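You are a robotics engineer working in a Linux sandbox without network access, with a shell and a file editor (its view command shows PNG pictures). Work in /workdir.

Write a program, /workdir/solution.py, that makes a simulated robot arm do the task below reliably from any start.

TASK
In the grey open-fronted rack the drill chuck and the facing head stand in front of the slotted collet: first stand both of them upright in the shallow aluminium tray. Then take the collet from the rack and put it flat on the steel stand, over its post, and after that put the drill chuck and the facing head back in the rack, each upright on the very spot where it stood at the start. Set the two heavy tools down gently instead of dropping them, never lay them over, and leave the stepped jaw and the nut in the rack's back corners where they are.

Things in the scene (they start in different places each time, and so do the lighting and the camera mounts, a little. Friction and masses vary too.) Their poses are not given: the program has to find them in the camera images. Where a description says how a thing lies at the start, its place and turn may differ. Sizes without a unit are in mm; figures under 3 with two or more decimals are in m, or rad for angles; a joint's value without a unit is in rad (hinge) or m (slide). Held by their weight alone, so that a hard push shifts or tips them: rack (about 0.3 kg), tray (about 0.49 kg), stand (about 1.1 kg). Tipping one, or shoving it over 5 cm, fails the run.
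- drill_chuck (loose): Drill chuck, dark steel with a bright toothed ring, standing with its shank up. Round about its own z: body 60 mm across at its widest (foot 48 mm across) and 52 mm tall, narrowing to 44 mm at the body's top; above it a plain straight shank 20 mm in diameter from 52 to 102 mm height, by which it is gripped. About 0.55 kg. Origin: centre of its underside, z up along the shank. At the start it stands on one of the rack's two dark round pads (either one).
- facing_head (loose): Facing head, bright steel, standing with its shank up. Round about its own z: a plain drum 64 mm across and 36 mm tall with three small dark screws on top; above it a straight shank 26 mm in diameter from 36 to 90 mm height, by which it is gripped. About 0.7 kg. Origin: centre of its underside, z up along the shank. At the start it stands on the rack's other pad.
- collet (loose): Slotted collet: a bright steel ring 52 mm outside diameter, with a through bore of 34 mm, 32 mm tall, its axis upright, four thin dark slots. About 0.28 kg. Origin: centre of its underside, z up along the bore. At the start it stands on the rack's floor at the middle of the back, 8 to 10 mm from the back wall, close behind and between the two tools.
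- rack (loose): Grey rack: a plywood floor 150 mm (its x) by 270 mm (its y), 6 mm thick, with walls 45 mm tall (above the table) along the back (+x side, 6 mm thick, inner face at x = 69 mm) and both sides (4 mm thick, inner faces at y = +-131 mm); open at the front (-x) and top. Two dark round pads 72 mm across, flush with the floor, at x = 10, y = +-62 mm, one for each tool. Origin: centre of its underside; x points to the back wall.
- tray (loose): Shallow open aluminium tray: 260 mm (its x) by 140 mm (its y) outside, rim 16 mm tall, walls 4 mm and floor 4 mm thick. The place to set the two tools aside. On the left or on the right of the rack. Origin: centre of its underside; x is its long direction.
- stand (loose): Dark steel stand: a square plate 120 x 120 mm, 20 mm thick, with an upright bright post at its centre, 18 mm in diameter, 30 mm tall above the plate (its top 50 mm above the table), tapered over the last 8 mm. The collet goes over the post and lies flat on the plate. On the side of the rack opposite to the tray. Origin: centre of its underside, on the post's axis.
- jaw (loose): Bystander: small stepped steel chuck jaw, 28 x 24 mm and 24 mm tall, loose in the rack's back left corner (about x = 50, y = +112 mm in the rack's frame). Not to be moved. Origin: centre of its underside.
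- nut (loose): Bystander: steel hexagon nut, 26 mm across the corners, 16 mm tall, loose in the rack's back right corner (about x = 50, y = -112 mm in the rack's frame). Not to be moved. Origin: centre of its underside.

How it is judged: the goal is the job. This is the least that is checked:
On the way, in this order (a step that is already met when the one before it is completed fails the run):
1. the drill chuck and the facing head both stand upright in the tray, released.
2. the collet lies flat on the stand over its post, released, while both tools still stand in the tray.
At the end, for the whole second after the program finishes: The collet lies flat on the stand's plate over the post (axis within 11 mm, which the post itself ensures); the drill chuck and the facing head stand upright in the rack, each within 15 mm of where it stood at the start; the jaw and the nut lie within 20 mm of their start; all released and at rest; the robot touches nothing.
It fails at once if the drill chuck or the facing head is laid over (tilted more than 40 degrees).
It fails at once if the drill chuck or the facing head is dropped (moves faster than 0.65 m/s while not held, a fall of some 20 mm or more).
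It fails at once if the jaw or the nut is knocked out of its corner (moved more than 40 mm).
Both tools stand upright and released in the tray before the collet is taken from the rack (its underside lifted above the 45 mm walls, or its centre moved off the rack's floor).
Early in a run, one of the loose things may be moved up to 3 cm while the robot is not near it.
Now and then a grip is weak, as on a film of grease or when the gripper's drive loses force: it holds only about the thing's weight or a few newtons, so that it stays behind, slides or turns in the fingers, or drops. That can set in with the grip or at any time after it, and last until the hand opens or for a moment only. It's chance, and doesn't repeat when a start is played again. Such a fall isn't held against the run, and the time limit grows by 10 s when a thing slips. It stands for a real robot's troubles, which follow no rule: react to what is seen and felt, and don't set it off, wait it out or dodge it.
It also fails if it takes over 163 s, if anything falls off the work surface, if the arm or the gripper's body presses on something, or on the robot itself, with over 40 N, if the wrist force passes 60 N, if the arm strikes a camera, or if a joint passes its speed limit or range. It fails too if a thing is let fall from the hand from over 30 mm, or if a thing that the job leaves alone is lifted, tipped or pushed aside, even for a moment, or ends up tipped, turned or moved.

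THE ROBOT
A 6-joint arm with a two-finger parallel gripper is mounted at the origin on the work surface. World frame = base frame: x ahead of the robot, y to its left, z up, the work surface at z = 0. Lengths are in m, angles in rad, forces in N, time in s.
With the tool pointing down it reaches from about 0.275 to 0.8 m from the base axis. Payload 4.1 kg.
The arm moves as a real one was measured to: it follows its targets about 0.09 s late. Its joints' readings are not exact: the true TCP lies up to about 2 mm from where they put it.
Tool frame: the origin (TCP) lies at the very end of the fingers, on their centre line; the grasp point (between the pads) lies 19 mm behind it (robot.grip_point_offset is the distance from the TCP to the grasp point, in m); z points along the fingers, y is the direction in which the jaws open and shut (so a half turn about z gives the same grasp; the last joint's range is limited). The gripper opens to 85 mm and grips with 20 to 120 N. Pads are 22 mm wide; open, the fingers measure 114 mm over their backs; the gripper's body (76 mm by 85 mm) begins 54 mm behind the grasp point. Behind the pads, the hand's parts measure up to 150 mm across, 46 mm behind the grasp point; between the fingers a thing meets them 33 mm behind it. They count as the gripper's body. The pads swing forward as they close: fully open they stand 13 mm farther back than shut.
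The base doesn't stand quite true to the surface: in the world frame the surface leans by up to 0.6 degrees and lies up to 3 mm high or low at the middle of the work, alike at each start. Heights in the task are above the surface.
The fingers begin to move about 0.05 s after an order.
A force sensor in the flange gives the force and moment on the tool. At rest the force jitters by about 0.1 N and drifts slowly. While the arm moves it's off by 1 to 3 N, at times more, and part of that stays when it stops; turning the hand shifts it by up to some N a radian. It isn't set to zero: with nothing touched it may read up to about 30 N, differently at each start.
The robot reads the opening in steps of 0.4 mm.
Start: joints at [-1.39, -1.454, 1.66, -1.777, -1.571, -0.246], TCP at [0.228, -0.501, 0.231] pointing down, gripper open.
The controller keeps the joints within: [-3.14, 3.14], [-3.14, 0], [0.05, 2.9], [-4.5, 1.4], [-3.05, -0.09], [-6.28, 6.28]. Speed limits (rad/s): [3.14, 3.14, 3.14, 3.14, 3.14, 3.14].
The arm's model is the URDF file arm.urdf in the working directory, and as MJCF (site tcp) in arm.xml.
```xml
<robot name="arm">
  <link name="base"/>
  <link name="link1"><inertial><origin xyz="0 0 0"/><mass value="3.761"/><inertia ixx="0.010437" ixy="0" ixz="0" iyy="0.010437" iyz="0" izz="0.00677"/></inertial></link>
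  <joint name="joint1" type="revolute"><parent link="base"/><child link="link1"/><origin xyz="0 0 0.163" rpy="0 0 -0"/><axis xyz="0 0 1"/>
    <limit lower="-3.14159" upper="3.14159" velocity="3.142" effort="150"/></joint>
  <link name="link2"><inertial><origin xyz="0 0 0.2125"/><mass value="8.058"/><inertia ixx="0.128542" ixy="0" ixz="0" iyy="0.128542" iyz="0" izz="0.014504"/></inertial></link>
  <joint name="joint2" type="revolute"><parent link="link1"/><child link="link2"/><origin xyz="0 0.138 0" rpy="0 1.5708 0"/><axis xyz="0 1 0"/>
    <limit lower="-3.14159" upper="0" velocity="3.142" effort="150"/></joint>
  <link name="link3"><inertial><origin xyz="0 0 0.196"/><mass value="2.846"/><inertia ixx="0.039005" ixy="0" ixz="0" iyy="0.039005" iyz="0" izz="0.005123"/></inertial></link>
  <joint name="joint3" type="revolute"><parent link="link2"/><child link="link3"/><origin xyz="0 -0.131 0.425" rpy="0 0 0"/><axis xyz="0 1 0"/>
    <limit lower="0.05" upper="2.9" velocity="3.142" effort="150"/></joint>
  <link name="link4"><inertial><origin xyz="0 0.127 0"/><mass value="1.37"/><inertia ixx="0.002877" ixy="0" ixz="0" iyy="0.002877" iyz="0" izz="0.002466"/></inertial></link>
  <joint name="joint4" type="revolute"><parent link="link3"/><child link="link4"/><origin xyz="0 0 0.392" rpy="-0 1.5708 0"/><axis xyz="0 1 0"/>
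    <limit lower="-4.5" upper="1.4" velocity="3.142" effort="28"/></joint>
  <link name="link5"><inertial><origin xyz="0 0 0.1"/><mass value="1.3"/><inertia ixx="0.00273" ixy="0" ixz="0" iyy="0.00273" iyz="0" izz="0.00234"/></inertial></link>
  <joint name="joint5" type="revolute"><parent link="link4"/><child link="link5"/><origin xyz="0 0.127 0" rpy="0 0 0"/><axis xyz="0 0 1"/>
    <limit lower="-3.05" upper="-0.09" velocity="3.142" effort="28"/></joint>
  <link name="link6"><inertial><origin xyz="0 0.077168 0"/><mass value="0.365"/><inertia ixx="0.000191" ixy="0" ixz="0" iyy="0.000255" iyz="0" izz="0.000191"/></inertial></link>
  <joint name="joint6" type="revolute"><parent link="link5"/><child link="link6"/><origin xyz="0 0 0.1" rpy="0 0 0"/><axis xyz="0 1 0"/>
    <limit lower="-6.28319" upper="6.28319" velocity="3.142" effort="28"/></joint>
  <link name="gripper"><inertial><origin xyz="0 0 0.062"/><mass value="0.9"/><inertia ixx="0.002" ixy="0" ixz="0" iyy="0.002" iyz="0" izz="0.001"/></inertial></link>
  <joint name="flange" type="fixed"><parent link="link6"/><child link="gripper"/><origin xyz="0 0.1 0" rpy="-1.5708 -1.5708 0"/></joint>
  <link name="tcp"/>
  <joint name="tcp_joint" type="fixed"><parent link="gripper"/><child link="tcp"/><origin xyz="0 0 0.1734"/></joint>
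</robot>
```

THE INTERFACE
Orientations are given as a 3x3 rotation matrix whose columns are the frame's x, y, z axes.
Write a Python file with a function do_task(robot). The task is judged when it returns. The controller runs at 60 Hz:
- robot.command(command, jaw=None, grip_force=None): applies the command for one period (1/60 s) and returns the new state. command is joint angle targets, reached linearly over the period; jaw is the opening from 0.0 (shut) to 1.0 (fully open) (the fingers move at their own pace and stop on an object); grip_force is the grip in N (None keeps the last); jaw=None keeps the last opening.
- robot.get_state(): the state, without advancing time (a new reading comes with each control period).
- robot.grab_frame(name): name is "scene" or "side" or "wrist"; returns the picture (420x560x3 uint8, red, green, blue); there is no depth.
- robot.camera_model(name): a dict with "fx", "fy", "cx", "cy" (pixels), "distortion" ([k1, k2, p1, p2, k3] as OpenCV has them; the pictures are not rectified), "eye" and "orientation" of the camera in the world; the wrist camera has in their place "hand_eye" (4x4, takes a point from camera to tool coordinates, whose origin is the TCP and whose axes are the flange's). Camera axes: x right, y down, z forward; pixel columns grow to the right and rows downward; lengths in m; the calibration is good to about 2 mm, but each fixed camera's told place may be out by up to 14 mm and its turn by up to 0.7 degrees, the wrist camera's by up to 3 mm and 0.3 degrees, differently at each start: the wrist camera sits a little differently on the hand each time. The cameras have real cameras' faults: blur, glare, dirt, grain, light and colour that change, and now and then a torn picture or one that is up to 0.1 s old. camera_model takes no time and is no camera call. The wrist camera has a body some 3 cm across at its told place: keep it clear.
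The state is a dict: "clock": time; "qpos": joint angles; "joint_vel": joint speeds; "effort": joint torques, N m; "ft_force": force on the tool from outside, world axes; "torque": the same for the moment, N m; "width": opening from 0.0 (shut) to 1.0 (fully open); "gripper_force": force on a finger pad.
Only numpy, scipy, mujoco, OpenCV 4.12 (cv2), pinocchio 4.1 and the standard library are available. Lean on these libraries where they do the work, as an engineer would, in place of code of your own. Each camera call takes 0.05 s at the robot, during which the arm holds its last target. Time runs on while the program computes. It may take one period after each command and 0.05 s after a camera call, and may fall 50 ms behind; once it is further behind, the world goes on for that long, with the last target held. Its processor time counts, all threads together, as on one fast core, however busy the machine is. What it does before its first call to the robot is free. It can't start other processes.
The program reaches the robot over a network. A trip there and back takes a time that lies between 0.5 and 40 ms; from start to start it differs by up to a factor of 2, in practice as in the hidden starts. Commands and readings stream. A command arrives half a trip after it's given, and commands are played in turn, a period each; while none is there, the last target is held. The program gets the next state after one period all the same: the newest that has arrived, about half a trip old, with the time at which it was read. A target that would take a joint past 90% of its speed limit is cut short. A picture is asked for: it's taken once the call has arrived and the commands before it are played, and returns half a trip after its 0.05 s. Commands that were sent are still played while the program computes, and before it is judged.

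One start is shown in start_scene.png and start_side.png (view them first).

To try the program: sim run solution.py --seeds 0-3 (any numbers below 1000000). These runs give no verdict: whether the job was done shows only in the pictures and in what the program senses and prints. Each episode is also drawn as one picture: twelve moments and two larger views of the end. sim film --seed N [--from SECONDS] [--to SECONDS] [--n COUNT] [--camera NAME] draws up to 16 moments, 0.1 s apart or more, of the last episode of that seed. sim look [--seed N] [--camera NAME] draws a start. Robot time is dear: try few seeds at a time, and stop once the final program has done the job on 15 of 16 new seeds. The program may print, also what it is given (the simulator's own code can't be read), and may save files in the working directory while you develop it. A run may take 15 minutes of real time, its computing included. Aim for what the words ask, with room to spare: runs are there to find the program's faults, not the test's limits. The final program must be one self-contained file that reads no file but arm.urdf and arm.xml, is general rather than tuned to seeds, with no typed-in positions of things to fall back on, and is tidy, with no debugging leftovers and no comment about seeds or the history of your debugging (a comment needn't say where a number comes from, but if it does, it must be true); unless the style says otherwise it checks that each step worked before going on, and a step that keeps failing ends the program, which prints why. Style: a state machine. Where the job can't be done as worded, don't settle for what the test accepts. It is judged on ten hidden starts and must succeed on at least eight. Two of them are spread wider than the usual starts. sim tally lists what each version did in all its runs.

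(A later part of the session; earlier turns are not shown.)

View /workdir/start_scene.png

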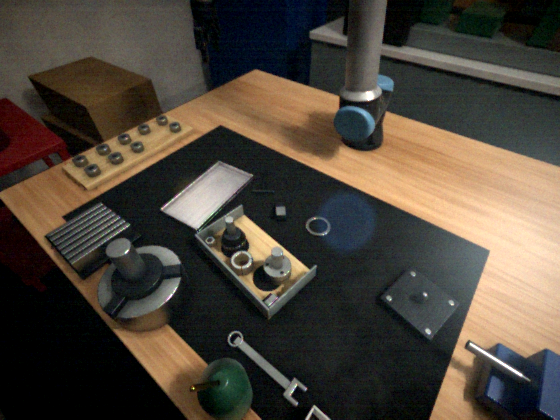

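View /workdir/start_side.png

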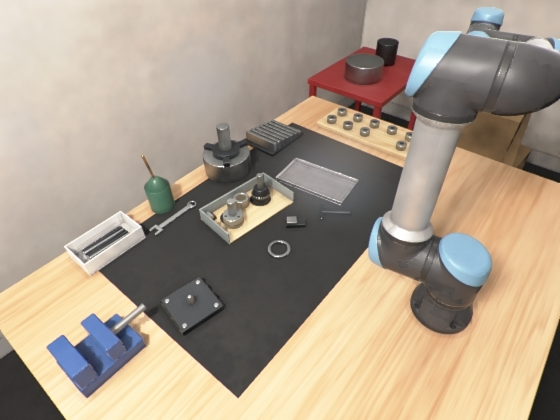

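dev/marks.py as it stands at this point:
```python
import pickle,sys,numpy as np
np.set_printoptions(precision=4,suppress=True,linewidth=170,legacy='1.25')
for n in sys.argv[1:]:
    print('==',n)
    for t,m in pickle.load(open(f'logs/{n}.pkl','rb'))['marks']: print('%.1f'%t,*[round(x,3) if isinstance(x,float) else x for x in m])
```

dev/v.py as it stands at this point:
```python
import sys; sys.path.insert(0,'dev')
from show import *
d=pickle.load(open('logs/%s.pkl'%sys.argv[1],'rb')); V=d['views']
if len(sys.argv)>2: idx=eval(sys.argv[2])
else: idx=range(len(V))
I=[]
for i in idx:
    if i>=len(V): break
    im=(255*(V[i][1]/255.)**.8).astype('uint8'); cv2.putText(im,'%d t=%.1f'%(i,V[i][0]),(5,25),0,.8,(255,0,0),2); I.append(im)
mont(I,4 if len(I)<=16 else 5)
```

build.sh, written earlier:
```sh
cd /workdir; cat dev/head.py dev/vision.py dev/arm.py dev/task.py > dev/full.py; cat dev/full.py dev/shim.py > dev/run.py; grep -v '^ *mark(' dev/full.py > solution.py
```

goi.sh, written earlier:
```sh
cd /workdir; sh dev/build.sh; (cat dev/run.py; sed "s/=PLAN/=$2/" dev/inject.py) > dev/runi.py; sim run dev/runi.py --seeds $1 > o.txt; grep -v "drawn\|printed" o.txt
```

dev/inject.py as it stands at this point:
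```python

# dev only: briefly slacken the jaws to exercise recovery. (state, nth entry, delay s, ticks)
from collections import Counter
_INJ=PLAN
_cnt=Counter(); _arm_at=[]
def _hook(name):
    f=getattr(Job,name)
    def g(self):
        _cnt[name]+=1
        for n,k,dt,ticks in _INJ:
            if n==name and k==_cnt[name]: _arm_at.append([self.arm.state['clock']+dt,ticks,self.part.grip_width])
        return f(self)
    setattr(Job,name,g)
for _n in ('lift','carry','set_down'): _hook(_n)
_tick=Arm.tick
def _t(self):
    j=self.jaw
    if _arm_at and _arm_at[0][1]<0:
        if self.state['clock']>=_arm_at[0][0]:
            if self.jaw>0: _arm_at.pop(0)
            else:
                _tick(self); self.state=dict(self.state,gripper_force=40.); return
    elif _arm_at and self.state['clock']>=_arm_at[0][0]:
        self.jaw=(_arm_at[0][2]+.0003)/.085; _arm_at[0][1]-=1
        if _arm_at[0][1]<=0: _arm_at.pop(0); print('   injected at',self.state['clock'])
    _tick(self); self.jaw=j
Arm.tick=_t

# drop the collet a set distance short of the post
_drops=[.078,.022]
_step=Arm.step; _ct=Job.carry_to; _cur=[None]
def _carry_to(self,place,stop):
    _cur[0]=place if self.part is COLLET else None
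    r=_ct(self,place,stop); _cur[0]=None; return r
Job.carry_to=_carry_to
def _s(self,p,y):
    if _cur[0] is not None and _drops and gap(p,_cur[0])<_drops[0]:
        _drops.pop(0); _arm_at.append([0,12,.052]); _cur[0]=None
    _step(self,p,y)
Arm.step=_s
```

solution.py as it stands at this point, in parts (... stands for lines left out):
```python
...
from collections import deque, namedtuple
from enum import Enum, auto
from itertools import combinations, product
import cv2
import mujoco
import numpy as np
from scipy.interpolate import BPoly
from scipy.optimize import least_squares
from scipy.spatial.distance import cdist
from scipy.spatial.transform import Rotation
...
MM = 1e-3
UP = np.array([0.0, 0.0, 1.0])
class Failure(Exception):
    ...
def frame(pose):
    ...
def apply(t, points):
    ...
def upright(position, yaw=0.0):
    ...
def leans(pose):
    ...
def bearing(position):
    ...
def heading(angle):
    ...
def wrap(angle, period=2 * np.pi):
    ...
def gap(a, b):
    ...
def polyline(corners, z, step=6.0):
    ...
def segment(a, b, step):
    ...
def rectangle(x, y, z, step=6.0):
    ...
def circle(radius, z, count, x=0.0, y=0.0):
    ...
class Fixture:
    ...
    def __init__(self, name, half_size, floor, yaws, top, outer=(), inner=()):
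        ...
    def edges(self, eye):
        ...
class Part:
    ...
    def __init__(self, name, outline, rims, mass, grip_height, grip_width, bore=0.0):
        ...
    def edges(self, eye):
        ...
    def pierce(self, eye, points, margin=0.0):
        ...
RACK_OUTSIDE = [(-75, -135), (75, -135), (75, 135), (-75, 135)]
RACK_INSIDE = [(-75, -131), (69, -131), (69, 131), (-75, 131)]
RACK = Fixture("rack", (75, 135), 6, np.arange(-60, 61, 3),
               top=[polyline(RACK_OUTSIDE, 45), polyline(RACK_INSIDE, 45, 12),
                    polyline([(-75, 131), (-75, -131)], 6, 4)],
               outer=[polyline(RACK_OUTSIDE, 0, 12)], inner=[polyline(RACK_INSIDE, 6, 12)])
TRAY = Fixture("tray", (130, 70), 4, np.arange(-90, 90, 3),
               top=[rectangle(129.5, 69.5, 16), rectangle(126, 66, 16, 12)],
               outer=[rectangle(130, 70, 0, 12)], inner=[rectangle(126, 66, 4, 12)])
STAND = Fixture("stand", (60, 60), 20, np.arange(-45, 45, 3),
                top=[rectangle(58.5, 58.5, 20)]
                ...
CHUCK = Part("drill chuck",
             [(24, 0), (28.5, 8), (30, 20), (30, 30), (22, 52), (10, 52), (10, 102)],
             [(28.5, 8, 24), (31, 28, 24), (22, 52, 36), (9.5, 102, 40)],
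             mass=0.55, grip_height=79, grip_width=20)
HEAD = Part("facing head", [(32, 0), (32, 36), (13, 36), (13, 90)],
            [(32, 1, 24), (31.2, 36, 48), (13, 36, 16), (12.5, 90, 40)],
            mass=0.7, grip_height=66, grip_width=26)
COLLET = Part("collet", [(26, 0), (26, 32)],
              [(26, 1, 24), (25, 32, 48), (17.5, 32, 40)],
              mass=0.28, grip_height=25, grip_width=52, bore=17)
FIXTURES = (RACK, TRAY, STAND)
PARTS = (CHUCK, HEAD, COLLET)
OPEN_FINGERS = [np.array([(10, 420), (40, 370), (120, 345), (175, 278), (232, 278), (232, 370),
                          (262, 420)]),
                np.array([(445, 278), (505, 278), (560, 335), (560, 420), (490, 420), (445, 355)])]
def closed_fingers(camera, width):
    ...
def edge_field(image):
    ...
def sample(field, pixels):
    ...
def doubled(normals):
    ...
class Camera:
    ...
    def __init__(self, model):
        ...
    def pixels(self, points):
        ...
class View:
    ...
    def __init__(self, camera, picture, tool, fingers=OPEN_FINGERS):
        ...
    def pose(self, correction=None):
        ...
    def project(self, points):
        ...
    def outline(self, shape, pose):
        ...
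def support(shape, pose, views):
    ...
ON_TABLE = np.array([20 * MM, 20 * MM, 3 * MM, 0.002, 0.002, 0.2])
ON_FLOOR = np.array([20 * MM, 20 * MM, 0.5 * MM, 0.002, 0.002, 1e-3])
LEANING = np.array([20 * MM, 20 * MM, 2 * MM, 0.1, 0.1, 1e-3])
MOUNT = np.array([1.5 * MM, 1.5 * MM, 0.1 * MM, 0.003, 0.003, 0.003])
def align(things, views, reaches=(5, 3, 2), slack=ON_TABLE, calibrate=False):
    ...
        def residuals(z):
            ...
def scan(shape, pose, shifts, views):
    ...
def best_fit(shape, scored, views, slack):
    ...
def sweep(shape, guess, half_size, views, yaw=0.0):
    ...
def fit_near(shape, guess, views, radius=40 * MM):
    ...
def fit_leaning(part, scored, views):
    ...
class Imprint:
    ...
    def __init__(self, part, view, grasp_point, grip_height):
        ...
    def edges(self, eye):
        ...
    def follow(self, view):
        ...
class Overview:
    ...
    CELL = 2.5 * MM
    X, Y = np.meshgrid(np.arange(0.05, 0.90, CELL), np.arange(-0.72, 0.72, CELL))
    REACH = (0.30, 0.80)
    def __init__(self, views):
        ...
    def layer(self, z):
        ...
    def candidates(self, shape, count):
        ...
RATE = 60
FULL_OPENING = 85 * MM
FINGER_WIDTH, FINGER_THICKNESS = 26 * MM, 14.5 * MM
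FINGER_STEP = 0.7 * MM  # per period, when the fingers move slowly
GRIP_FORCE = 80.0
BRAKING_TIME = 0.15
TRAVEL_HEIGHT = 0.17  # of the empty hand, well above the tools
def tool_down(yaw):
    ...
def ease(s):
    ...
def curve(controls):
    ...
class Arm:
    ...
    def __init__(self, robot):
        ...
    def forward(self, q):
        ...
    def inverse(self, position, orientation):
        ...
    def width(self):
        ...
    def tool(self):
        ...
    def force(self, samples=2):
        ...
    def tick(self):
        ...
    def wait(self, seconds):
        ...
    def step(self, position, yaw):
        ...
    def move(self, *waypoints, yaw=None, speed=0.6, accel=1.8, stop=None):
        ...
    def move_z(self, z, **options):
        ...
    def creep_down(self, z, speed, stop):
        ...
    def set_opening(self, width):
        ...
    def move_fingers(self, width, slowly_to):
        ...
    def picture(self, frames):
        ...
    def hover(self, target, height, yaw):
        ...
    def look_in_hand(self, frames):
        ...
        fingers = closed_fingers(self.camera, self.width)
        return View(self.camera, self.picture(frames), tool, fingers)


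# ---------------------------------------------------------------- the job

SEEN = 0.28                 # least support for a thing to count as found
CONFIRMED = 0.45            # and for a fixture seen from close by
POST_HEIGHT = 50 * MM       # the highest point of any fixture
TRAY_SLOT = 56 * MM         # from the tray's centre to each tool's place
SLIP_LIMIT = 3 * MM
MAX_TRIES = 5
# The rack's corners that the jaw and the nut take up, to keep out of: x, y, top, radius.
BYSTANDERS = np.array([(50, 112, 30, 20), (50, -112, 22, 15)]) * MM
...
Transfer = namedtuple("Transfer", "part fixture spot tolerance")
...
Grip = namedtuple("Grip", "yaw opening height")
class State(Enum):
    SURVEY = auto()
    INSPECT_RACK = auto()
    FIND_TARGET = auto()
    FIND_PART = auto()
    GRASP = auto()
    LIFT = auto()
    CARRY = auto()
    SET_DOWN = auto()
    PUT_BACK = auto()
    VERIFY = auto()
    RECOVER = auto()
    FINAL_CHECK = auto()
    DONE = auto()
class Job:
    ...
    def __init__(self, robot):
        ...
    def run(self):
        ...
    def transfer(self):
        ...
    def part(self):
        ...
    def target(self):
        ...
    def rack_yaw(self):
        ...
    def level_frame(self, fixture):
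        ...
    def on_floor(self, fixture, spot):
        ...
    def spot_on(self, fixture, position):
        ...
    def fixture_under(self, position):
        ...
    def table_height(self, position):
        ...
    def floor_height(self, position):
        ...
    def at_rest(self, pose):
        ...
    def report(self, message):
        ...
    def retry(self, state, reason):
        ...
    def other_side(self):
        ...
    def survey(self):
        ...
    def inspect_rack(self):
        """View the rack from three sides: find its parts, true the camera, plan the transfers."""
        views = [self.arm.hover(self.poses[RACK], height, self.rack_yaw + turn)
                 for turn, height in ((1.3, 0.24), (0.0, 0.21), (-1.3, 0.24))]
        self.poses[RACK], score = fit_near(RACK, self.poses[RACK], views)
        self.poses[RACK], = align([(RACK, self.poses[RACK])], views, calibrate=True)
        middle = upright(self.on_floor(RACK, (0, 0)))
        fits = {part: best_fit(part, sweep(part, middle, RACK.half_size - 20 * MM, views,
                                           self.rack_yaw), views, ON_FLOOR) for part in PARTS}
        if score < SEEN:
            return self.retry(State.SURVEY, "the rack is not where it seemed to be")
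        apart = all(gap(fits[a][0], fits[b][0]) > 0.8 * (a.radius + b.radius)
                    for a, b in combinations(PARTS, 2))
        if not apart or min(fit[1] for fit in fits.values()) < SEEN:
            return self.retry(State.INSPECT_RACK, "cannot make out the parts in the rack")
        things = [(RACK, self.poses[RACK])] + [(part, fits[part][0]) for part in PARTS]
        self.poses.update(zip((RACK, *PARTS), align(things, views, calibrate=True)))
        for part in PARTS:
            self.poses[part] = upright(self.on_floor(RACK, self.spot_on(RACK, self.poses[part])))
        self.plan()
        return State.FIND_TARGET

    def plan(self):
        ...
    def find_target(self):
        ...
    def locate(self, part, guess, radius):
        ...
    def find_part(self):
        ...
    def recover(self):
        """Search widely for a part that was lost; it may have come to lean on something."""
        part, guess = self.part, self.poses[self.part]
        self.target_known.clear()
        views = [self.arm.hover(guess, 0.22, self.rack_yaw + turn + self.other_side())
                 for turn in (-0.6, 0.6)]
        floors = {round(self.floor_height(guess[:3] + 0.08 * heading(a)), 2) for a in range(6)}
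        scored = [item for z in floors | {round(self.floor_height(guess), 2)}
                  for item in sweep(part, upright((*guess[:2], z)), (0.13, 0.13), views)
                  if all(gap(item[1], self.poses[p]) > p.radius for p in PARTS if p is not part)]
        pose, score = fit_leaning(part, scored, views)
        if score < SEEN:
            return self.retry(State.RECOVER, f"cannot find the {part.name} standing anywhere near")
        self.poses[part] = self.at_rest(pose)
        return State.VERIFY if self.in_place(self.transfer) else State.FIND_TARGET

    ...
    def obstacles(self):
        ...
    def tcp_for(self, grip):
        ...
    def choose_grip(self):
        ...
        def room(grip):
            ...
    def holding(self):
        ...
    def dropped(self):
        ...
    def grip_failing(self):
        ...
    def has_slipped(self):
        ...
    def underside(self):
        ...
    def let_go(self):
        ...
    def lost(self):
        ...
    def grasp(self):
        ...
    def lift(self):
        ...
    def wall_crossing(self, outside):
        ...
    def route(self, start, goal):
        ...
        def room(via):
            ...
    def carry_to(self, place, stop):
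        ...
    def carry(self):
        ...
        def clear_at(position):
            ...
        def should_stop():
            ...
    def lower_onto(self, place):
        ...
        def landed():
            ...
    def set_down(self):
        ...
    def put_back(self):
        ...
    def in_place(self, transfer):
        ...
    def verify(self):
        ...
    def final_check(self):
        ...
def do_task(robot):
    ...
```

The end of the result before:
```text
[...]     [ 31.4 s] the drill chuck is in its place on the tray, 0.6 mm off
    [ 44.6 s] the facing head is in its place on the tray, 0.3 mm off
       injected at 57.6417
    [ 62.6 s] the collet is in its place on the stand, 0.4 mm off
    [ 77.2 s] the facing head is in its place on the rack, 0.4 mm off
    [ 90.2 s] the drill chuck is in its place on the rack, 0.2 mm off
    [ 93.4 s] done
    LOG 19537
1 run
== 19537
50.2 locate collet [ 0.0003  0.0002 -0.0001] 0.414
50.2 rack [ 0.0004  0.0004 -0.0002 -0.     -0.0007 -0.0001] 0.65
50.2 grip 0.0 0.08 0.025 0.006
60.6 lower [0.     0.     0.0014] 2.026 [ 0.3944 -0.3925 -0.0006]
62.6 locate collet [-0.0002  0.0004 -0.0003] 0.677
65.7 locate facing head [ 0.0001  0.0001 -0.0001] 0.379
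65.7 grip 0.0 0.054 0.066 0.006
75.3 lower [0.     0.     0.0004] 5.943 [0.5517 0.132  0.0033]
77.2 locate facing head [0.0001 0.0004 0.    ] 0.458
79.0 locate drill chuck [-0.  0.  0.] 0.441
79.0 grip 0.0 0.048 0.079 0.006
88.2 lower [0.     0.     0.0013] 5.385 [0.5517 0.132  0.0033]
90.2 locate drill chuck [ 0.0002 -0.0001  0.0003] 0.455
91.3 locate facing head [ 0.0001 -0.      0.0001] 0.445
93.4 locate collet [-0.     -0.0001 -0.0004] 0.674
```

```bash
cd /workdir; sed -i 's/_arm_at.append(\[0,12,.052\])/_arm_at.append([0,10,.056])/' dev/inject.py; cat >> dev/inject.py <<'E'
_plan=Job.plan
def _p(self):
    _plan(self); self.transfers.pop(); self.transfers.pop(); self.end_state=[]
Job.plan=_p
E
sh dev/goi.sh 18 "[]"; n=$(grep LOG o.txt | awk '{print $2}'); python3 dev/marks.py $n | awk '$1>50' | grep -v "force\|follow.*\[ *-*0\. *-*0\. *-*0\.\]"; python3 dev/v.py $n '[i for i,v in enumerate(V) if v[0]>57][:20]'
```

View /workdir/dev/m.png

```text
seed 18: ran (91.42 s, 6.85 s of it while the program computed)
  peaks (forces smoothed over 0.04 s; joint_speed as a share of its limit): {'wrist_N': 18.4, 'joint_speed': 0.68}
    [ 31.2 s] the drill chuck is in its place on the tray, 0.7 mm off
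    [ 44.5 s] the facing head is in its place on the tray, 0.4 mm off
       injected at 57.5917
    [ 59.0 s] the collet slipped out of the fingers
       injected at 71.8
    [ 72.7 s] the collet slipped out of the fingers
    [ 90.0 s] the collet is in its place on the stand, 0.2 mm off
    [ 90.0 s] done
    LOG 19537
1 run
== 19537
50.2 locate collet [ 0.0003  0.0003 -0.0001] 0.411
50.2 rack [ 0.0004  0.0004 -0.0001 -0.     -0.0007 -0.0005] 0.648
50.2 grip -0.0 0.08 0.025 0.006
62.1 recover [ 0.4113 -0.2696  0.0051  0.0028 -0.3312  0.    ] [ 0.4049 -0.3678  0.018   0.      0.      0.    ] 0.305
64.0 target stand [-0.0002  0.0002  0.0001 -0.0001 -0.0003 -0.0009] 0.792
65.5 locate collet [ 0.0003 -0.0057 -0.0001] 0.305
65.5 grip -1.902 0.08 0.025 0.006
76.0 recover [ 0.3928 -0.2993 -0.0018  0.0142 -0.0379  0.    ] [ 0.3941 -0.3916  0.0182  0.      0.      0.    ] 0.746
77.9 target stand [ 0.0005 -0.0007 -0.0003  0.0001 -0.0002 -0.0002] 0.739
79.1 locate collet [-0.0009 -0.0003 -0.0002] 0.743
79.1 grip 1.222 0.08 0.025 0.006
87.1 lower [0.     0.     0.0005] 3.571 [ 0.3947 -0.393  -0.0016]
90.0 locate collet [-0.0001  0.0002 -0.0003] 0.729
```

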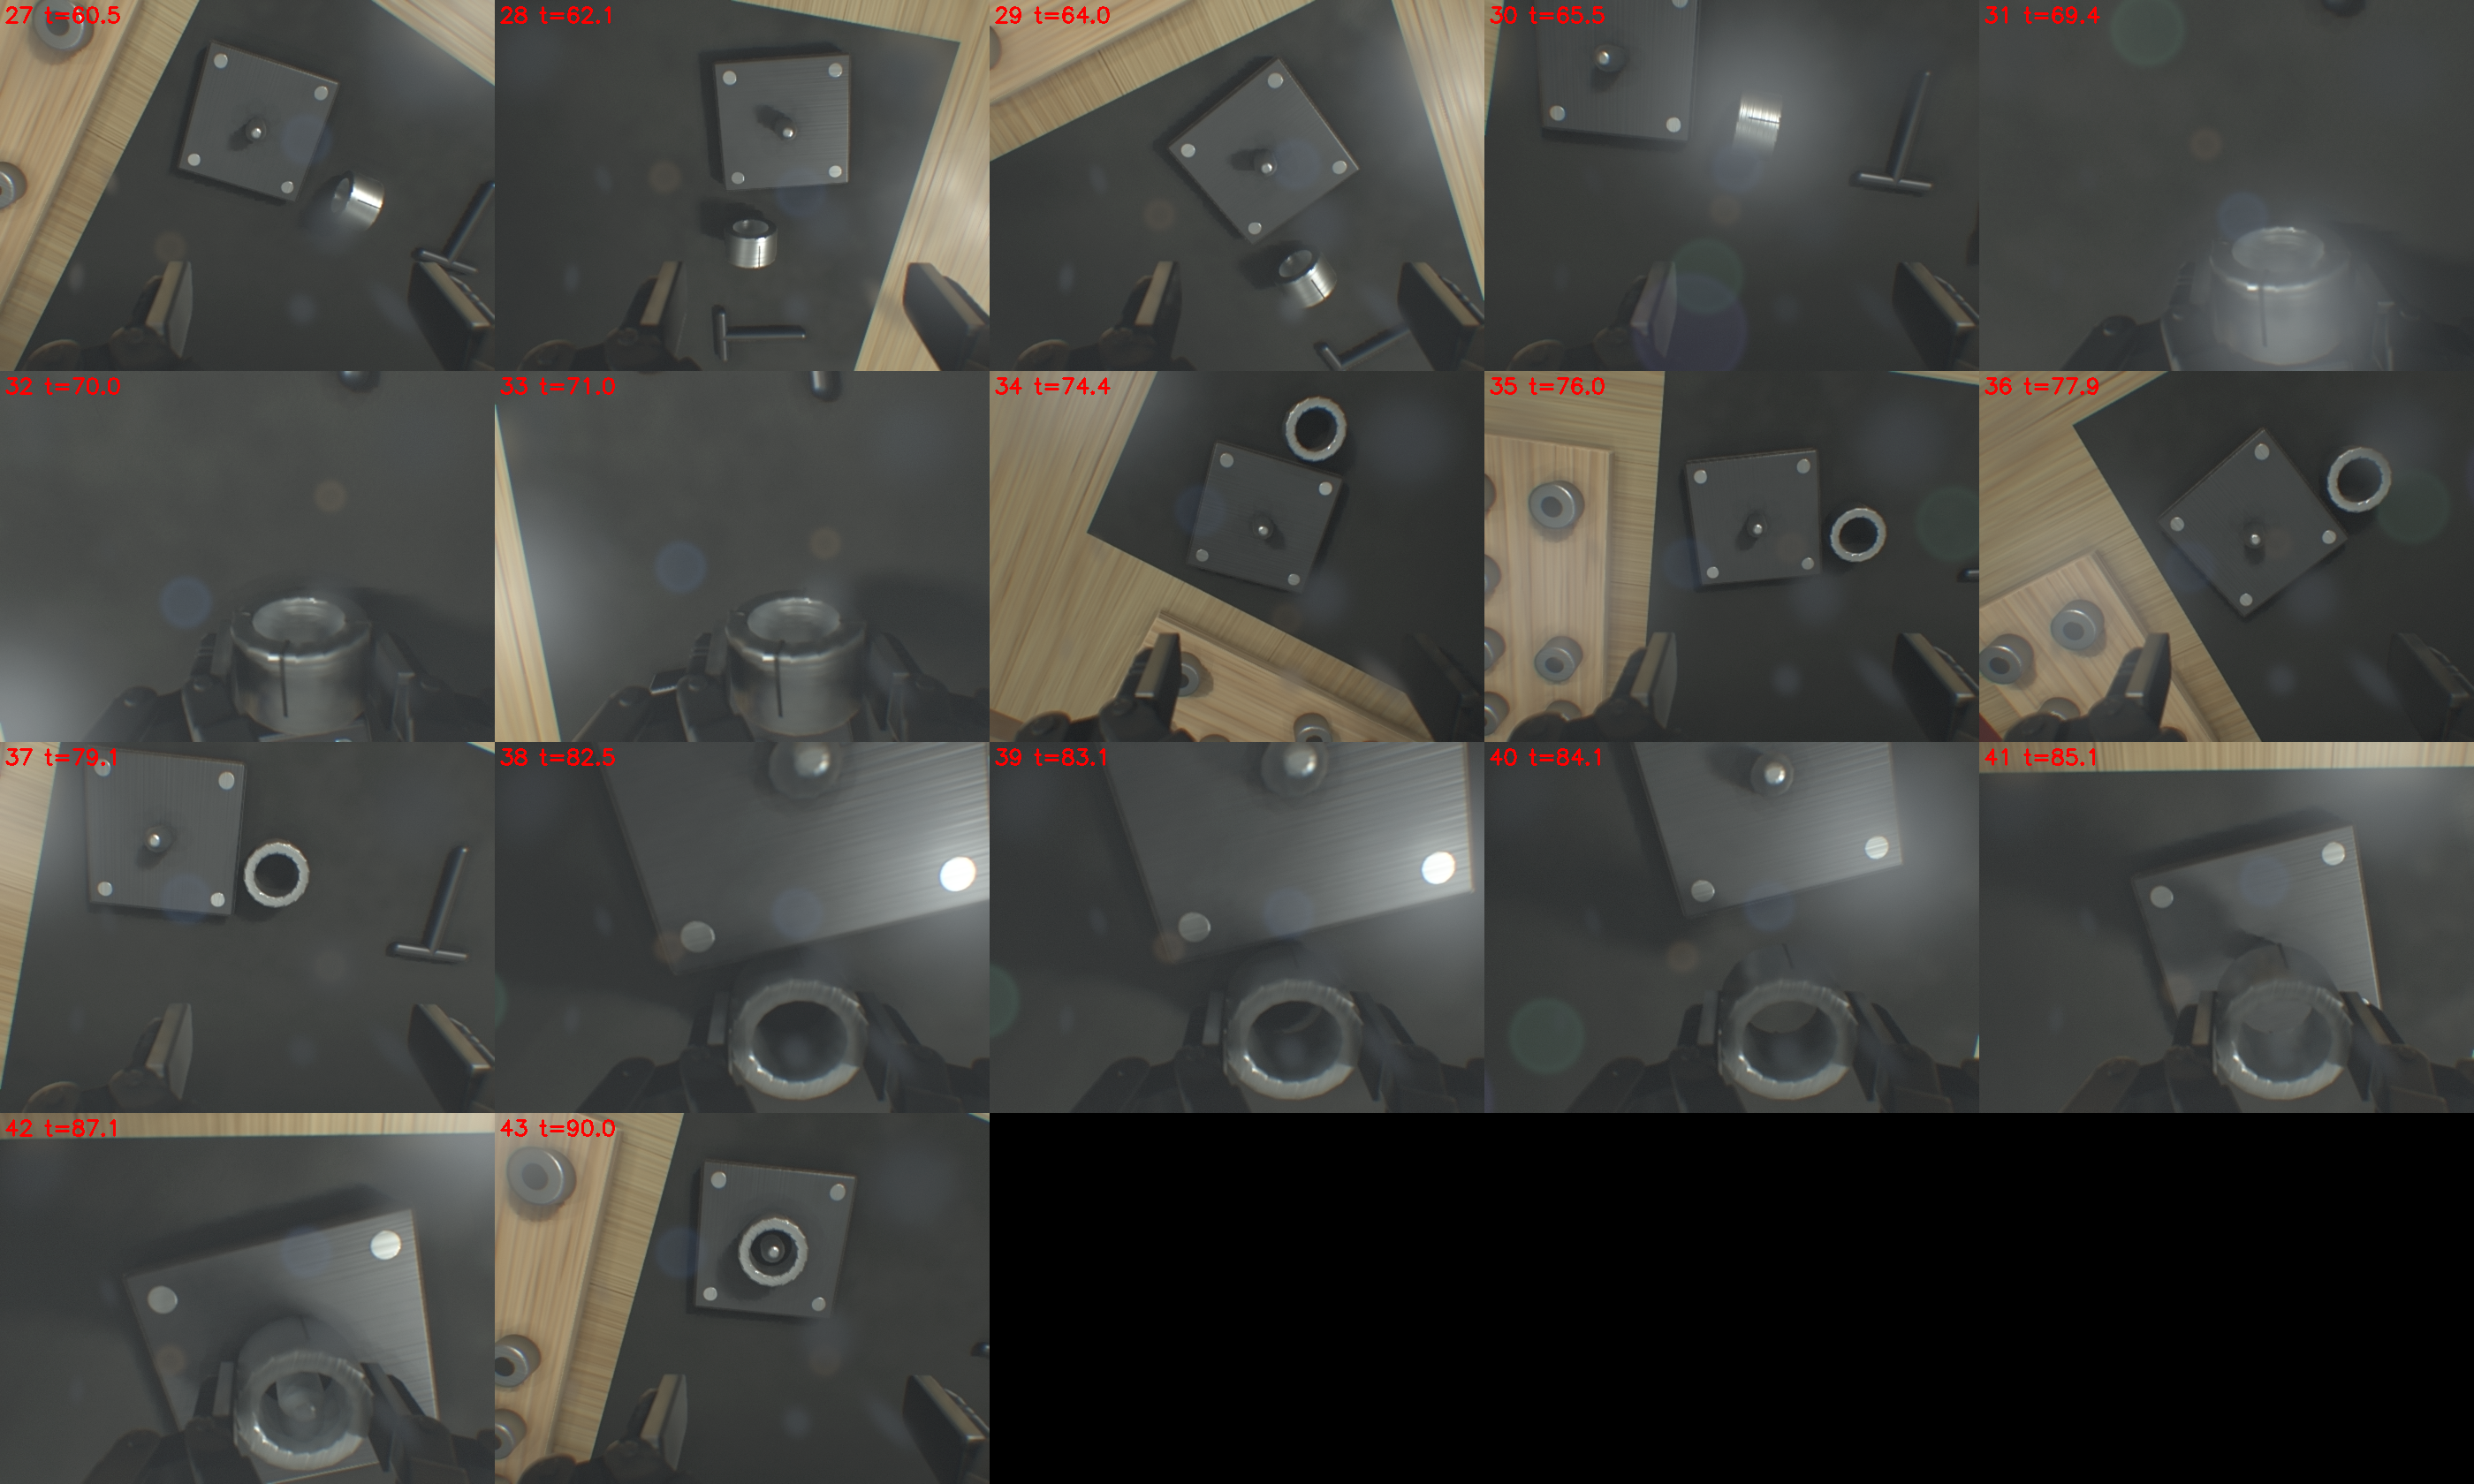

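```bash
cd /workdir; python3 - <<'E'
s=open('dev/task.py').read()
s=s.replace('''        if score < SEEN:
            return self.retry(State.RECOVER, f"cannot find''','''        if score < (CONFIRMED if leans(pose) else SEEN):
            return self.retry(State.RECOVER, f"cannot find''').replace("# and for a fixture seen from close by","# and for a fixture seen from close by, or a leaning part")
open('dev/task.py','w').write(s)
E
sh dev/build.sh; awk 'length>100' solution.py; grep -n "mark\|seed" solution.py; sed -n '1,/^# -* arm/p' solution.py; sim run solution.py --seeds 100-107
```

```text
"""Set two tools aside in a tray, put a collet on its stand, and return the tools to their rack.

Things are found by fitting their edges to wrist-camera pictures. Every transfer runs through the
states of Job: find, grasp, lift, carry, set down, verify. Parts are set down by feel, and are
watched in the hand, so that one that slips is gripped anew.
"""
from collections import deque, namedtuple
from enum import Enum, auto
from itertools import combinations, product

import cv2
import mujoco
import numpy as np
from scipy.interpolate import BPoly
from scipy.optimize import least_squares
from scipy.spatial.distance import cdist
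from scipy.spatial.transform import Rotation

cv2.setNumThreads(1)

MM = 1e-3
UP = np.array([0.0, 0.0, 1.0])


class Failure(Exception):
    """The job cannot go on; the message says why."""


# ---------------------------------------------------------------- geometry

def frame(pose):
    """4x4 transform of a pose (x, y, z, tilt about x, tilt about y, yaw)."""
    t = np.eye(4)
    t[:3, :3] = Rotation.from_euler("zyx", pose[:2:-1]).as_matrix()
    t[:3, 3] = pose[:3]
    return t


def apply(t, points):
    return points @ t[:3, :3].T + t[:3, 3]


def upright(position, yaw=0.0):
    return np.array([*position, 0.0, 0.0, yaw])


def leans(pose):
    return np.hypot(pose[3], pose[4]) > 0.09


def bearing(position):
    return np.arctan2(position[1], position[0])


def heading(angle):
    return np.array([np.cos(angle), np.sin(angle), 0.0])


def wrap(angle, period=2 * np.pi):
    return (angle + period / 2) % period - period / 2


def gap(a, b):
    """Horizontal distance."""
    return np.hypot(a[0] - b[0], a[1] - b[1])


# ---------------------------------------------------------------- edge models (mm)

def polyline(corners, z, step=6.0):
    """Rows of (point, tangent) along a level polyline."""
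    rows = []
    for a, b in zip(corners, corners[1:]):
        rows.append(segment(np.array([*a, z], float), np.array([*b, z], float), step))
    return np.vstack(rows)


def segment(a, b, step):
    length = np.linalg.norm(b - a)
    count = max(1, round(length / step))
    points = a + np.outer((np.arange(count) + 0.5) / count, b - a)
    return np.hstack([points, np.tile((b - a) / length, (count, 1))])


def rectangle(x, y, z, step=6.0):
    return polyline([(x, y), (-x, y), (-x, -y), (x, -y), (x, y)], z, step)


def circle(radius, z, count, x=0.0, y=0.0):
    a = np.arange(count) * 2 * np.pi / count
    c, s = np.cos(a), np.sin(a)
    return np.c_[x + radius * c, y + radius * s, 0 * a + z, -s, c, 0 * a]


class Fixture:
    """A thing known by its level edges, which run anticlockwise.

    Top edges show from anywhere above; the feet of outer and inner faces only from their side."""

    def __init__(self, name, half_size, floor, yaws, top, outer=(), inner=()):
        self.name, self.floor, self.yaws = name, floor * MM, np.radians(yaws)
        self.half_size = np.array(half_size) * MM
        groups = [(rows, side) for group, side in ((top, 0), (outer, 1), (inner, -1))
                  for rows in group]
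        rows = np.vstack([rows for rows, _ in groups])
        self.side = np.concatenate([np.full(len(rows), side) for rows, side in groups])
        self.points, self.tangents = rows[:, :3] * MM, rows[:, 3:]
        self.faces = np.cross(self.tangents, UP) * self.side[:, None]

    def edges(self, eye):
        shown = (self.side == 0) | (((eye - self.points) * self.faces).sum(axis=1) > 0.04)
        return self.points[shown], self.tangents[shown]


class Part:
    """A round thing: its (radius, height) outline, its sharp rims and how it is gripped."""

    def __init__(self, name, outline, rims, mass, grip_height, grip_width, bore=0.0):
        self.name, self.weight, self.bore = name, mass * 9.81, bore * MM
        self.grip_height, self.grip_width = grip_height * MM, grip_width * MM
        self.outline = np.array(outline, float) * MM
        self.radius, self.height = self.outline.max(axis=0)
        self.levels = np.arange(self.height - 0.5 * MM, 0, -MM)
        self.rims = np.vstack([circle(r, z, count) for r, z, count in rims])
        self.rims[:, :3] *= MM

    def edges(self, eye):
        """The rims and flank silhouettes that show from an eye in the part's frame."""
        rows = [self.rims]
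        for (r0, z0), (r1, z1) in zip(self.outline, self.outline[1:]):
            if r0 == r1 and np.hypot(*eye[:2]) > 1.5 * r0:
                for side in (-1, 1):
                    out = r0 * heading(bearing(eye) + side * np.arccos(r0 / np.hypot(*eye[:2])))
                    rows.append(segment(out + z0 * UP, out + z1 * UP, 7 * MM))
        rows = np.vstack(rows)
        _, blocked = self.pierce(eye, rows[:, :3], margin=0.3 * MM)
        rows = rows[~(blocked & (self.levels > rows[:, 2:3])).any(axis=1)]
        return rows[:, :3], rows[:, 3:]

    def pierce(self, eye, points, margin=0.0):
        """Where the sight lines to points cross each level of the part, and if inside it."""
        share = (self.levels - points[:, 2:]) / (eye[2] - points[:, 2:])
        crossings = points[:, None] + share[..., None] * (eye - points)[:, None]
        reach = np.linalg.norm(crossings[..., :2], axis=2)
        solid = np.interp(self.levels, self.outline[:, 1], self.outline[:, 0])
        return crossings, (reach < solid - margin) & (reach > self.bore + margin)


RACK_OUTSIDE = [(-75, -135), (75, -135), (75, 135), (-75, 135)]
RACK_INSIDE = [(-75, -131), (69, -131), (69, 131), (-75, 131)]
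RACK = Fixture("rack", (75, 135), 6, np.arange(-60, 61, 3),
               top=[polyline(RACK_OUTSIDE, 45), polyline(RACK_INSIDE, 45, 12),
                    polyline([(-75, 131), (-75, -131)], 6, 4)],
               outer=[polyline(RACK_OUTSIDE, 0, 12)], inner=[polyline(RACK_INSIDE, 6, 12)])
TRAY = Fixture("tray", (130, 70), 4, np.arange(-90, 90, 3),
               top=[rectangle(129.5, 69.5, 16), rectangle(126, 66, 16, 12)],
               outer=[rectangle(130, 70, 0, 12)], inner=[rectangle(126, 66, 4, 12)])
STAND = Fixture("stand", (60, 60), 20, np.arange(-45, 45, 3),
                top=[rectangle(58.5, 58.5, 20)]
                + [circle(6, 21, 14, x, y) for x in (-46, 46) for y in (-46, 46)])
CHUCK = Part("drill chuck",
             [(24, 0), (28.5, 8), (30, 20), (30, 30), (22, 52), (10, 52), (10, 102)],
             [(28.5, 8, 24), (31, 28, 24), (22, 52, 36), (9.5, 102, 40)],
             mass=0.55, grip_height=79, grip_width=20)
HEAD = Part("facing head", [(32, 0), (32, 36), (13, 36), (13, 90)],
            [(32, 1, 24), (31.2, 36, 48), (13, 36, 16), (12.5, 90, 40)],
            mass=0.7, grip_height=66, grip_width=26)
COLLET = Part("collet", [(26, 0), (26, 32)],
              [(26, 1, 24), (25, 32, 48), (17.5, 32, 40)],
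              mass=0.28, grip_height=25, grip_width=52, bore=17)
FIXTURES = (RACK, TRAY, STAND)
PARTS = (CHUCK, HEAD, COLLET)


# ---------------------------------------------------------------- vision

# Where the open fingers show in the wrist picture, with a margin (pixels).
OPEN_FINGERS = [np.array([(10, 420), (40, 370), (120, 345), (175, 278), (232, 278), (232, 370),
                          (262, 420)]),
                np.array([(445, 278), (505, 278), (560, 335), (560, 420), (490, 420), (445, 355)])]


def closed_fingers(camera, width):
    """Where the fingers show when they hold something of a width."""
    to_camera = np.linalg.inv(camera.hand_eye @ frame(camera.correction))
    outlines = []
    for side in (-1, 1):
        corners = [(x, side * (width / 2 + y), z) for x in (-12 * MM, 12 * MM)
                   for y, z in ((0, 0), (12 * MM, 0), (0, -0.06), (20 * MM, -0.06))]
        pixels = camera.pixels(apply(to_camera, np.array(corners)))
        outlines.append(cv2.convexHull(pixels.astype(int)))
    return outlines


def edge_field(image):
    """Edge direction per pixel as (cos, sin) of twice its angle; length 1 on a clear edge.

    The field is scaled by the local contrast, so it hardly depends on the light."""
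    image = cv2.GaussianBlur(image, (0, 0), 0.9)
    gx = cv2.Sobel(image, cv2.CV_32F, 1, 0, scale=1 / 8)
    gy = cv2.Sobel(image, cv2.CV_32F, 0, 1, scale=1 / 8)
    add = np.ones((1, 3), np.float32)
    xx, yy, xy = (cv2.transform(v, add) for v in (gx * gx, gy * gy, gx * gy))
    power = xx + yy
    grain = np.median(power[::3, ::3][power[::3, ::3] > 0])
    scale = cv2.dilate(power, np.ones((5, 5))) + 8 * grain + 0.002
    return np.dstack([(xx - yy) / scale, 2 * xy / scale])


def sample(field, pixels):
    return cv2.remap(field, pixels.astype(np.float32), None, cv2.INTER_LINEAR)


def doubled(normals):
    x, y = normals[..., 0], normals[..., 1]
    return np.stack([x * x - y * y, 2 * x * y], axis=-1)


class Camera:
    """The wrist camera (which has no distortion), with a correction to its told mount."""

    def __init__(self, model):
        self.focal = np.array([model["fx"], model["fy"]])
        self.centre = np.array([model["cx"], model["cy"]])
        self.hand_eye = np.array(model["hand_eye"])
        self.correction = np.zeros(6)

    def pixels(self, points):
        return points[..., :2] / np.maximum(points[..., 2:], 0.01) * self.focal + self.centre


class View:
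    """A wrist picture and the tool pose it was taken from."""

    def __init__(self, camera, picture, tool, fingers=OPEN_FINGERS):
        self.camera, self.tool = camera, tool
        self.image = np.sqrt(picture.astype(np.float32) + 4)
        self.clear = np.zeros(picture.shape[:2], np.float32)
        self.clear[3:-3, 3:-3] = 1
        cv2.fillPoly(self.clear, fingers, 0)
        self.field = edge_field(self.image) * self.clear[..., None]
        self.soft_field = cv2.GaussianBlur(self.field, (0, 0), 1.3) * 1.6

    def pose(self, correction=None):
        correction = self.camera.correction if correction is None else correction
        return self.tool @ self.camera.hand_eye @ frame(correction)

    def project(self, points):
        return self.camera.pixels(apply(np.linalg.inv(self.pose()), points))

    def outline(self, shape, pose):
        """A shape's edge points in its own frame, their pixels and the edges' image normals."""
        t = frame(pose)
        points, tangents = shape.edges(apply(np.linalg.inv(t), self.pose()[:3, 3]))
        pixels = self.project(apply(t, points))
        along = self.project(apply(t, points + MM * tangents)) - pixels
        along /= np.linalg.norm(along, axis=1, keepdims=True) + 1e-9
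        return points, pixels, along[:, ::-1] * (1, -1)


def support(shape, pose, views):
    """How well the pictures bear a pose out: about 0 for nothing there, 1 for every edge seen."""
    total = seen = count = 0.0
    for view in views:
        _, pixels, normals = view.outline(shape, pose)
        total += (sample(view.soft_field, pixels[None])[0] * doubled(normals)).sum()
        seen += sample(view.clear, pixels[None]).sum()
        count += len(pixels)
    return total / max(seen, 0.85 * count / len(views))


# How far a fit may stray from its first guess, for each of the six pose figures.
ON_TABLE = np.array([20 * MM, 20 * MM, 3 * MM, 0.002, 0.002, 0.2])
ON_FLOOR = np.array([20 * MM, 20 * MM, 0.5 * MM, 0.002, 0.002, 1e-3])
LEANING = np.array([20 * MM, 20 * MM, 2 * MM, 0.1, 0.1, 1e-3])
MOUNT = np.array([1.5 * MM, 1.5 * MM, 0.1 * MM, 0.003, 0.003, 0.003])


def align(things, views, reaches=(5, 3, 2), slack=ON_TABLE, calibrate=False):
    """Pull the edges of (shape, pose) pairs onto the pictures' edges; returns the new poses.

    With calibrate, the camera's mount is corrected along with them."""
    camera = views[0].camera
    prior = np.concatenate([pose for _, pose in things] + [np.zeros(6)] * calibrate)
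    scale = np.concatenate([slack] * len(things) + [MOUNT] * calibrate)
    x = prior.copy()
    for reach in reaches:
        steps = np.arange(-reach, reach + 0.1, 0.25)
        matches = []
        for i, (shape, _) in enumerate(things):
            for j, view in enumerate(views):
                points, pixels, normals = view.outline(shape, x[6 * i:6 * i + 6])
                probes = pixels[:, None] + steps[:, None] * normals[:, None]
                response = (sample(view.field, probes) * doubled(normals)[:, None]).sum(axis=2)
                best = (response * np.exp(-0.5 * (steps / reach) ** 2)).argmax(axis=1)
                strength = response[np.arange(len(best)), best]
                ok = strength > 0.15
                targets = probes[np.arange(len(best)), best]
                matches.append((i, j, points[ok], targets[ok], normals[ok] * strength[ok, None]))

        def residuals(z):
            v = prior + z * scale
            to_camera = [np.linalg.inv(view.pose(v[-6:] if calibrate else None)) for view in views]
            frames = [frame(v[6 * i:6 * i + 6]) for i in range(len(things))]
            errors = np.concatenate([
                ((camera.pixels(apply(to_camera[j] @ frames[i], points)) - targets) * n).sum(axis=1)
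                for i, j, points, targets, n in matches])
            return np.r_[errors / (1 + (errors / 0.8) ** 2) ** 0.25, z]

        x = prior + scale * least_squares(residuals, (x - prior) / scale, method="lm",
                                          ftol=1e-3, xtol=1e-3).x
        if calibrate:
            camera.correction = x[-6:]
    return list(x[:6 * len(things)].reshape(-1, 6))


def scan(shape, pose, shifts, views):
    """The best score among shifted copies of a pose, and that copy."""
    scores = 0.0
    for view in views:
        points, _, normals = view.outline(shape, pose + upright(shifts.mean(axis=0)))
        pixels = view.project(apply(frame(pose), points) + shifts[:, None])
        scores += np.einsum("knc,nc->k", sample(view.soft_field, pixels), doubled(normals))
    return scores.max(), pose + upright(shifts[scores.argmax()])


def best_fit(shape, scored, views, slack):
    """Refine the best few (score, pose) pairs; returns the winner's pose and support."""
    scored = sorted(scored, key=lambda item: -item[0])[:3]
    poses = [align([(shape, pose)], views, slack=slack)[0] for _, pose in scored]
    return max(((pose, support(shape, pose, views)) for pose in poses), key=lambda fit: fit[1])


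def sweep(shape, guess, half_size, views, yaw=0.0):
    """Scored poses, one for each 30 mm tile of a rectangle about a guess."""
    tile = np.mgrid[-7:8, -7:8, 0:1].reshape(3, -1).T * 2 * MM
    nx, ny = np.ceil(np.array(half_size) / (30 * MM) - 0.5).astype(int)
    turn = frame(upright((0, 0, 0), yaw))
    scored = []
    for centre in np.mgrid[-nx:nx + 1, -ny:ny + 1, 0:1].reshape(3, -1).T * 30 * MM:
        shifts = centre + tile
        shifts = shifts[(np.abs(shifts[:, :2]) <= half_size).all(axis=1)]
        if len(shifts):
            scored.append(scan(shape, guess, apply(turn, shifts), views))
    return scored


def fit_near(shape, guess, views, radius=40 * MM):
    slack = ON_TABLE if isinstance(shape, Fixture) else ON_FLOOR
    turns = np.radians([-6, -3, 0, 3, 6]) if isinstance(shape, Fixture) else [0.0]
    scored = [item for turn in turns
              for item in sweep(shape, guess + upright((0, 0, 0), turn), (radius, radius), views)]
    return best_fit(shape, scored, views, slack)


def fit_leaning(part, scored, views):
    """The best fit about the best few upright (score, pose) pairs, if the part may lean."""
    shifts = np.mgrid[-8:9, -8:9, 0:1].reshape(3, -1).T * 2 * MM
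    tried = list(scored)
    for _, pose in sorted(scored, key=lambda item: -item[0])[:2]:
        for lean, direction in product((0.13, 0.26, 0.39), np.arange(12) * np.pi / 6):
            tilted = pose + np.r_[0, 0, 0.8 * part.radius * lean, lean * heading(direction)]
            tilted[:2] -= 0.6 * part.height * frame(tilted)[:2, 2]
            tried.append(scan(part, tilted, shifts, views))
    return best_fit(part, tried, views, LEANING)


class Imprint:
    """The edges a part showed when it was gripped, pinned to its surface to follow it by."""

    def __init__(self, part, view, grasp_point, grip_height):
        self.grasp_point, self.grip_height = grasp_point, grip_height
        self.pose = upright(grasp_point - grip_height * UP)
        to_part = np.linalg.inv(frame(self.pose)) @ view.pose()
        strength = np.linalg.norm(view.field, axis=2)
        u, v = np.mgrid[150:520:3, 160:415].reshape(2, -1)
        u, v = (w[strength[v, u] > 0.25] for w in (u, v))
        angle = np.arctan2(view.field[v, u, 1], view.field[v, u, 0]) / 2
        level = (np.abs(np.sin(angle)) > 0.5) & (strength[v, u] >= np.maximum(
            strength[v - 1, u], strength[v + 1, u]))
        u, v, angle = u[level], v[level], angle[level]
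        rays = np.c_[(np.c_[u, v] - view.camera.centre) / view.camera.focal, np.ones(len(u))]
        crossings, inside = part.pierce(to_part[:3, 3], apply(to_part, 0.3 * rays), -0.5 * MM)
        hit = inside.any(axis=1)
        self.points = crossings[hit, inside[hit].argmax(axis=1)]
        self.tangents = np.c_[-np.sin(angle), np.cos(angle), 0 * angle][hit] @ to_part[:3, :3].T

    def edges(self, eye):
        return self.points, self.tangents

    def follow(self, view):
        """The part's pose now that it may have slid or swung between the pads; None if unclear."""
        if len(self.points) < 20:
            return None
        scored = []
        for swing in np.arange(-4, 5) * 0.06:
            pose = np.array([0, 0, 0, 0, swing, 0])
            axis = frame(pose)[:3, 2]
            pose[:3] = self.grasp_point - self.grip_height * axis
            score, pose = scan(self, pose, np.outer(np.arange(-45, 5, 0.5) * MM, axis), [view])
            scored.append((score * (1 - abs(swing)), pose))
        score, pose = max(scored, key=lambda item: item[0])
        return pose if score > 0.2 * len(self.points) else None


class Overview:
    """The edges of several views, laid out on a level grid over the arm's reach."""

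    CELL = 2.5 * MM
    X, Y = np.meshgrid(np.arange(0.05, 0.90, CELL), np.arange(-0.72, 0.72, CELL))
    REACH = (0.30, 0.80)

    def __init__(self, views):
        self.views = views

    def layer(self, z):
        total, cover = 0.0, 0.0
        for view in self.views:
            pixels = view.project(np.dstack([self.X, self.Y, np.full_like(self.X, z)]))
            clear = cv2.erode(sample(view.clear, pixels), np.ones((5, 5)))
            flat = sample(cv2.GaussianBlur(view.image, (0, 0), 0.8), pixels)
            total += edge_field(flat) * clear[..., None]
            cover += clear
        return cv2.GaussianBlur(total / np.maximum(cover, 1)[..., None], (0, 0), 0.8)

    def candidates(self, shape, count):
        """The poses, well apart, at which a fixture's edges match best."""
        points, tangents = shape.points[shape.side == 0], shape.tangents[shape.side == 0]
        levels = np.array([points[:, 2].min(), points[:, 2].max()])
        levels = levels if np.ptp(levels) > 5 * MM else levels[:1]
        level = np.abs(points[:, 2:] - levels).argmin(axis=1)
        half = int(np.linalg.norm(points[:, :2], axis=1).max() / self.CELL) + 2
        layers = np.dstack([self.layer(z) for z in levels])
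        layers = np.pad(layers, ((half, half), (half, half), (0, 0)))
        rows, columns = self.X.shape
        best, best_yaw = np.zeros(self.X.shape), np.zeros(self.X.shape)
        for yaw in shape.yaws:
            t = frame(upright((0, 0, 0), yaw))
            cells = np.rint(apply(t, points)[:, :2] / self.CELL).astype(int) + half
            template = np.zeros((2 * half + 1, 2 * half + 1, len(levels), 2), np.float32)
            np.add.at(template, (cells[:, 1], cells[:, 0], level), -doubled(apply(t, tangents)))
            template = template.reshape(*template.shape[:2], -1)
            score = cv2.matchTemplate(layers, template, cv2.TM_CCORR)
            best_yaw[score > best] = yaw
            best = np.maximum(best, score)
        distance = np.hypot(self.X, self.Y)
        best[(distance < self.REACH[0]) | (distance > self.REACH[1])] = 0
        poses = []
        for _ in range(count):
            at = np.unravel_index(best.argmax(), best.shape)
            poses.append(upright((self.X[at], self.Y[at], 0.0), best_yaw[at]))
            best[np.hypot(self.X - self.X[at], self.Y - self.Y[at]) < 0.03] = 0
        return poses


# ---------------------------------------------------------------- arm
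seed 100: ran (95.27 s, 5.37 s of it while the program computed)
  peaks (forces smoothed over 0.04 s; joint_speed as a share of its limit): {'wrist_N': 8.2, 'joint_speed': 0.68}
  printed:
    [ 33.7 s] the facing head is in its place on the tray, 0.0 mm off
    [ 47.9 s] the drill chuck is in its place on the tray, 0.6 mm off
    [ 62.7 s] the collet is in its place on the stand, 0.1 mm off
    [ 77.5 s] the drill chuck is in its place on the rack, 0.3 mm off
    [ 91.5 s] the facing head is in its place on the rack, 0.2 mm off
    [ 94.0 s] done
seed 101: ran (92.81 s, 5.46 s of it while the program computed)
  peaks (forces smoothed over 0.04 s; joint_speed as a share of its limit): {'wrist_N': 10.47, 'joint_speed': 0.69}
  printed:
    [ 32.8 s] the facing head is in its place on the tray, 0.5 mm off
    [ 46.7 s] the drill chuck is in its place on the tray, 0.4 mm off
    [ 61.1 s] the collet is in its place on the stand, 0.8 mm off
    [ 75.5 s] the drill chuck is in its place on the rack, 0.6 mm off
    [ 89.0 s] the facing head is in its place on the rack, 0.8 mm off
    [ 91.5 s] done
seed 102: ran (95.27 s, 5.39 s of it while the program computed)
  peaks (forces smoothed over 0.04 s; joint_speed as a share of its limit): {'wrist_N': 10.29, 'joint_speed': 0.68}
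  printed:
    [ 33.2 s] the drill chuck is in its place on the tray, 0.3 mm off
    [ 48.0 s] the facing head is in its place on the tray, 0.5 mm off
    [ 62.4 s] the collet is in its place on the stand, 1.1 mm off
    [ 77.5 s] the facing head is in its place on the rack, 0.7 mm off
    [ 91.5 s] the drill chuck is in its place on the rack, 0.6 mm off
    [ 94.0 s] done
seed 103: ran (100.86 s, 5.37 s of it while the program computed)
  peaks (forces smoothed over 0.04 s; joint_speed as a share of its limit): {'wrist_N': 15.86, 'joint_speed': 0.68}
  printed:
    [ 31.4 s] the facing head is in its place on the tray, 0.2 mm off
    [ 44.7 s] the drill chuck is in its place on the tray, 0.8 mm off
    [ 53.7 s] the grip on the collet is slipping
    [ 69.2 s] the collet is in its place on the stand, 0.1 mm off
    [ 83.8 s] the drill chuck is in its place on the rack, 0.5 mm off
    [ 96.6 s] the facing head is in its place on the rack, 0.4 mm off
    [ 99.5 s] done
seed 104: ran (93.66 s, 5.48 s of it while the program computed)
  peaks (forces smoothed over 0.04 s; joint_speed as a share of its limit): {'wrist_N': 8.04, 'joint_speed': 0.68}
  printed:
    [ 32.4 s] the drill chuck is in its place on the tray, 0.8 mm off
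    [ 46.0 s] the facing head is in its place on the tray, 0.7 mm off
    [ 61.9 s] the collet is in its place on the stand, 0.5 mm off
    [ 76.5 s] the facing head is in its place on the rack, 0.5 mm off
    [ 89.7 s] the drill chuck is in its place on the rack, 0.5 mm off
    [ 92.3 s] done
seed 105: ran (102.98 s, 5.38 s of it while the program computed)
  peaks (forces smoothed over 0.04 s; joint_speed as a share of its limit): {'wrist_N': 9.4, 'joint_speed': 0.69}
  printed:
    [ 35.0 s] the drill chuck is in its place on the tray, 0.1 mm off
    [ 51.2 s] the facing head is in its place on the tray, 0.6 mm off
    [ 67.1 s] the collet is in its place on the stand, 0.4 mm off
    [ 83.6 s] the facing head is in its place on the rack, 0.4 mm off
    [ 99.0 s] the drill chuck is in its place on the rack, 0.1 mm off
    [101.7 s] done
seed 106: ran (95.2 s, 5.65 s of it while the program computed)
  peaks (forces smoothed over 0.04 s; joint_speed as a share of its limit): {'wrist_N': 9.49, 'joint_speed': 0.68}
  printed:
    [ 33.0 s] the facing head is in its place on the tray, 0.1 mm off
    [ 46.7 s] the drill chuck is in its place on the tray, 0.3 mm off
    [ 62.9 s] the collet is in its place on the stand, 0.4 mm off
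    [ 77.7 s] the drill chuck is in its place on the rack, 0.2 mm off
    [ 91.2 s] the facing head is in its place on the rack, 0.2 mm off
    [ 93.9 s] done
seed 107: ran (95.57 s, 5.43 s of it while the program computed)
  peaks (forces smoothed over 0.04 s; joint_speed as a share of its limit): {'wrist_N': 10.32, 'joint_speed': 0.69}
  printed:
    [ 33.6 s] the facing head is in its place on the tray, 0.5 mm off
    [ 48.0 s] the drill chuck is in its place on the tray, 0.4 mm off
    [ 63.0 s] the collet is in its place on the stand, 0.6 mm off
    [ 77.7 s] the drill chuck is in its place on the rack, 0.4 mm off
    [ 91.8 s] the facing head is in its place on the rack, 0.3 mm off
    [ 94.3 s] done
seed 100 drawn, picture: /workdir/pics/film_31_100.png
seed 101 drawn, picture: /workdir/pics/film_31_101.png
seed 102 drawn, picture: /workdir/pics/film_31_102.png
seed 103 drawn, picture: /workdir/pics/film_31_103.png
seed 104 drawn, picture: /workdir/pics/film_31_104.png
seed 105 drawn, picture: /workdir/pics/film_31_105.png
seed 106 drawn, picture: /workdir/pics/film_31_106.png
seed 107 drawn, picture: /workdir/pics/film_31_107.png
8 run
```

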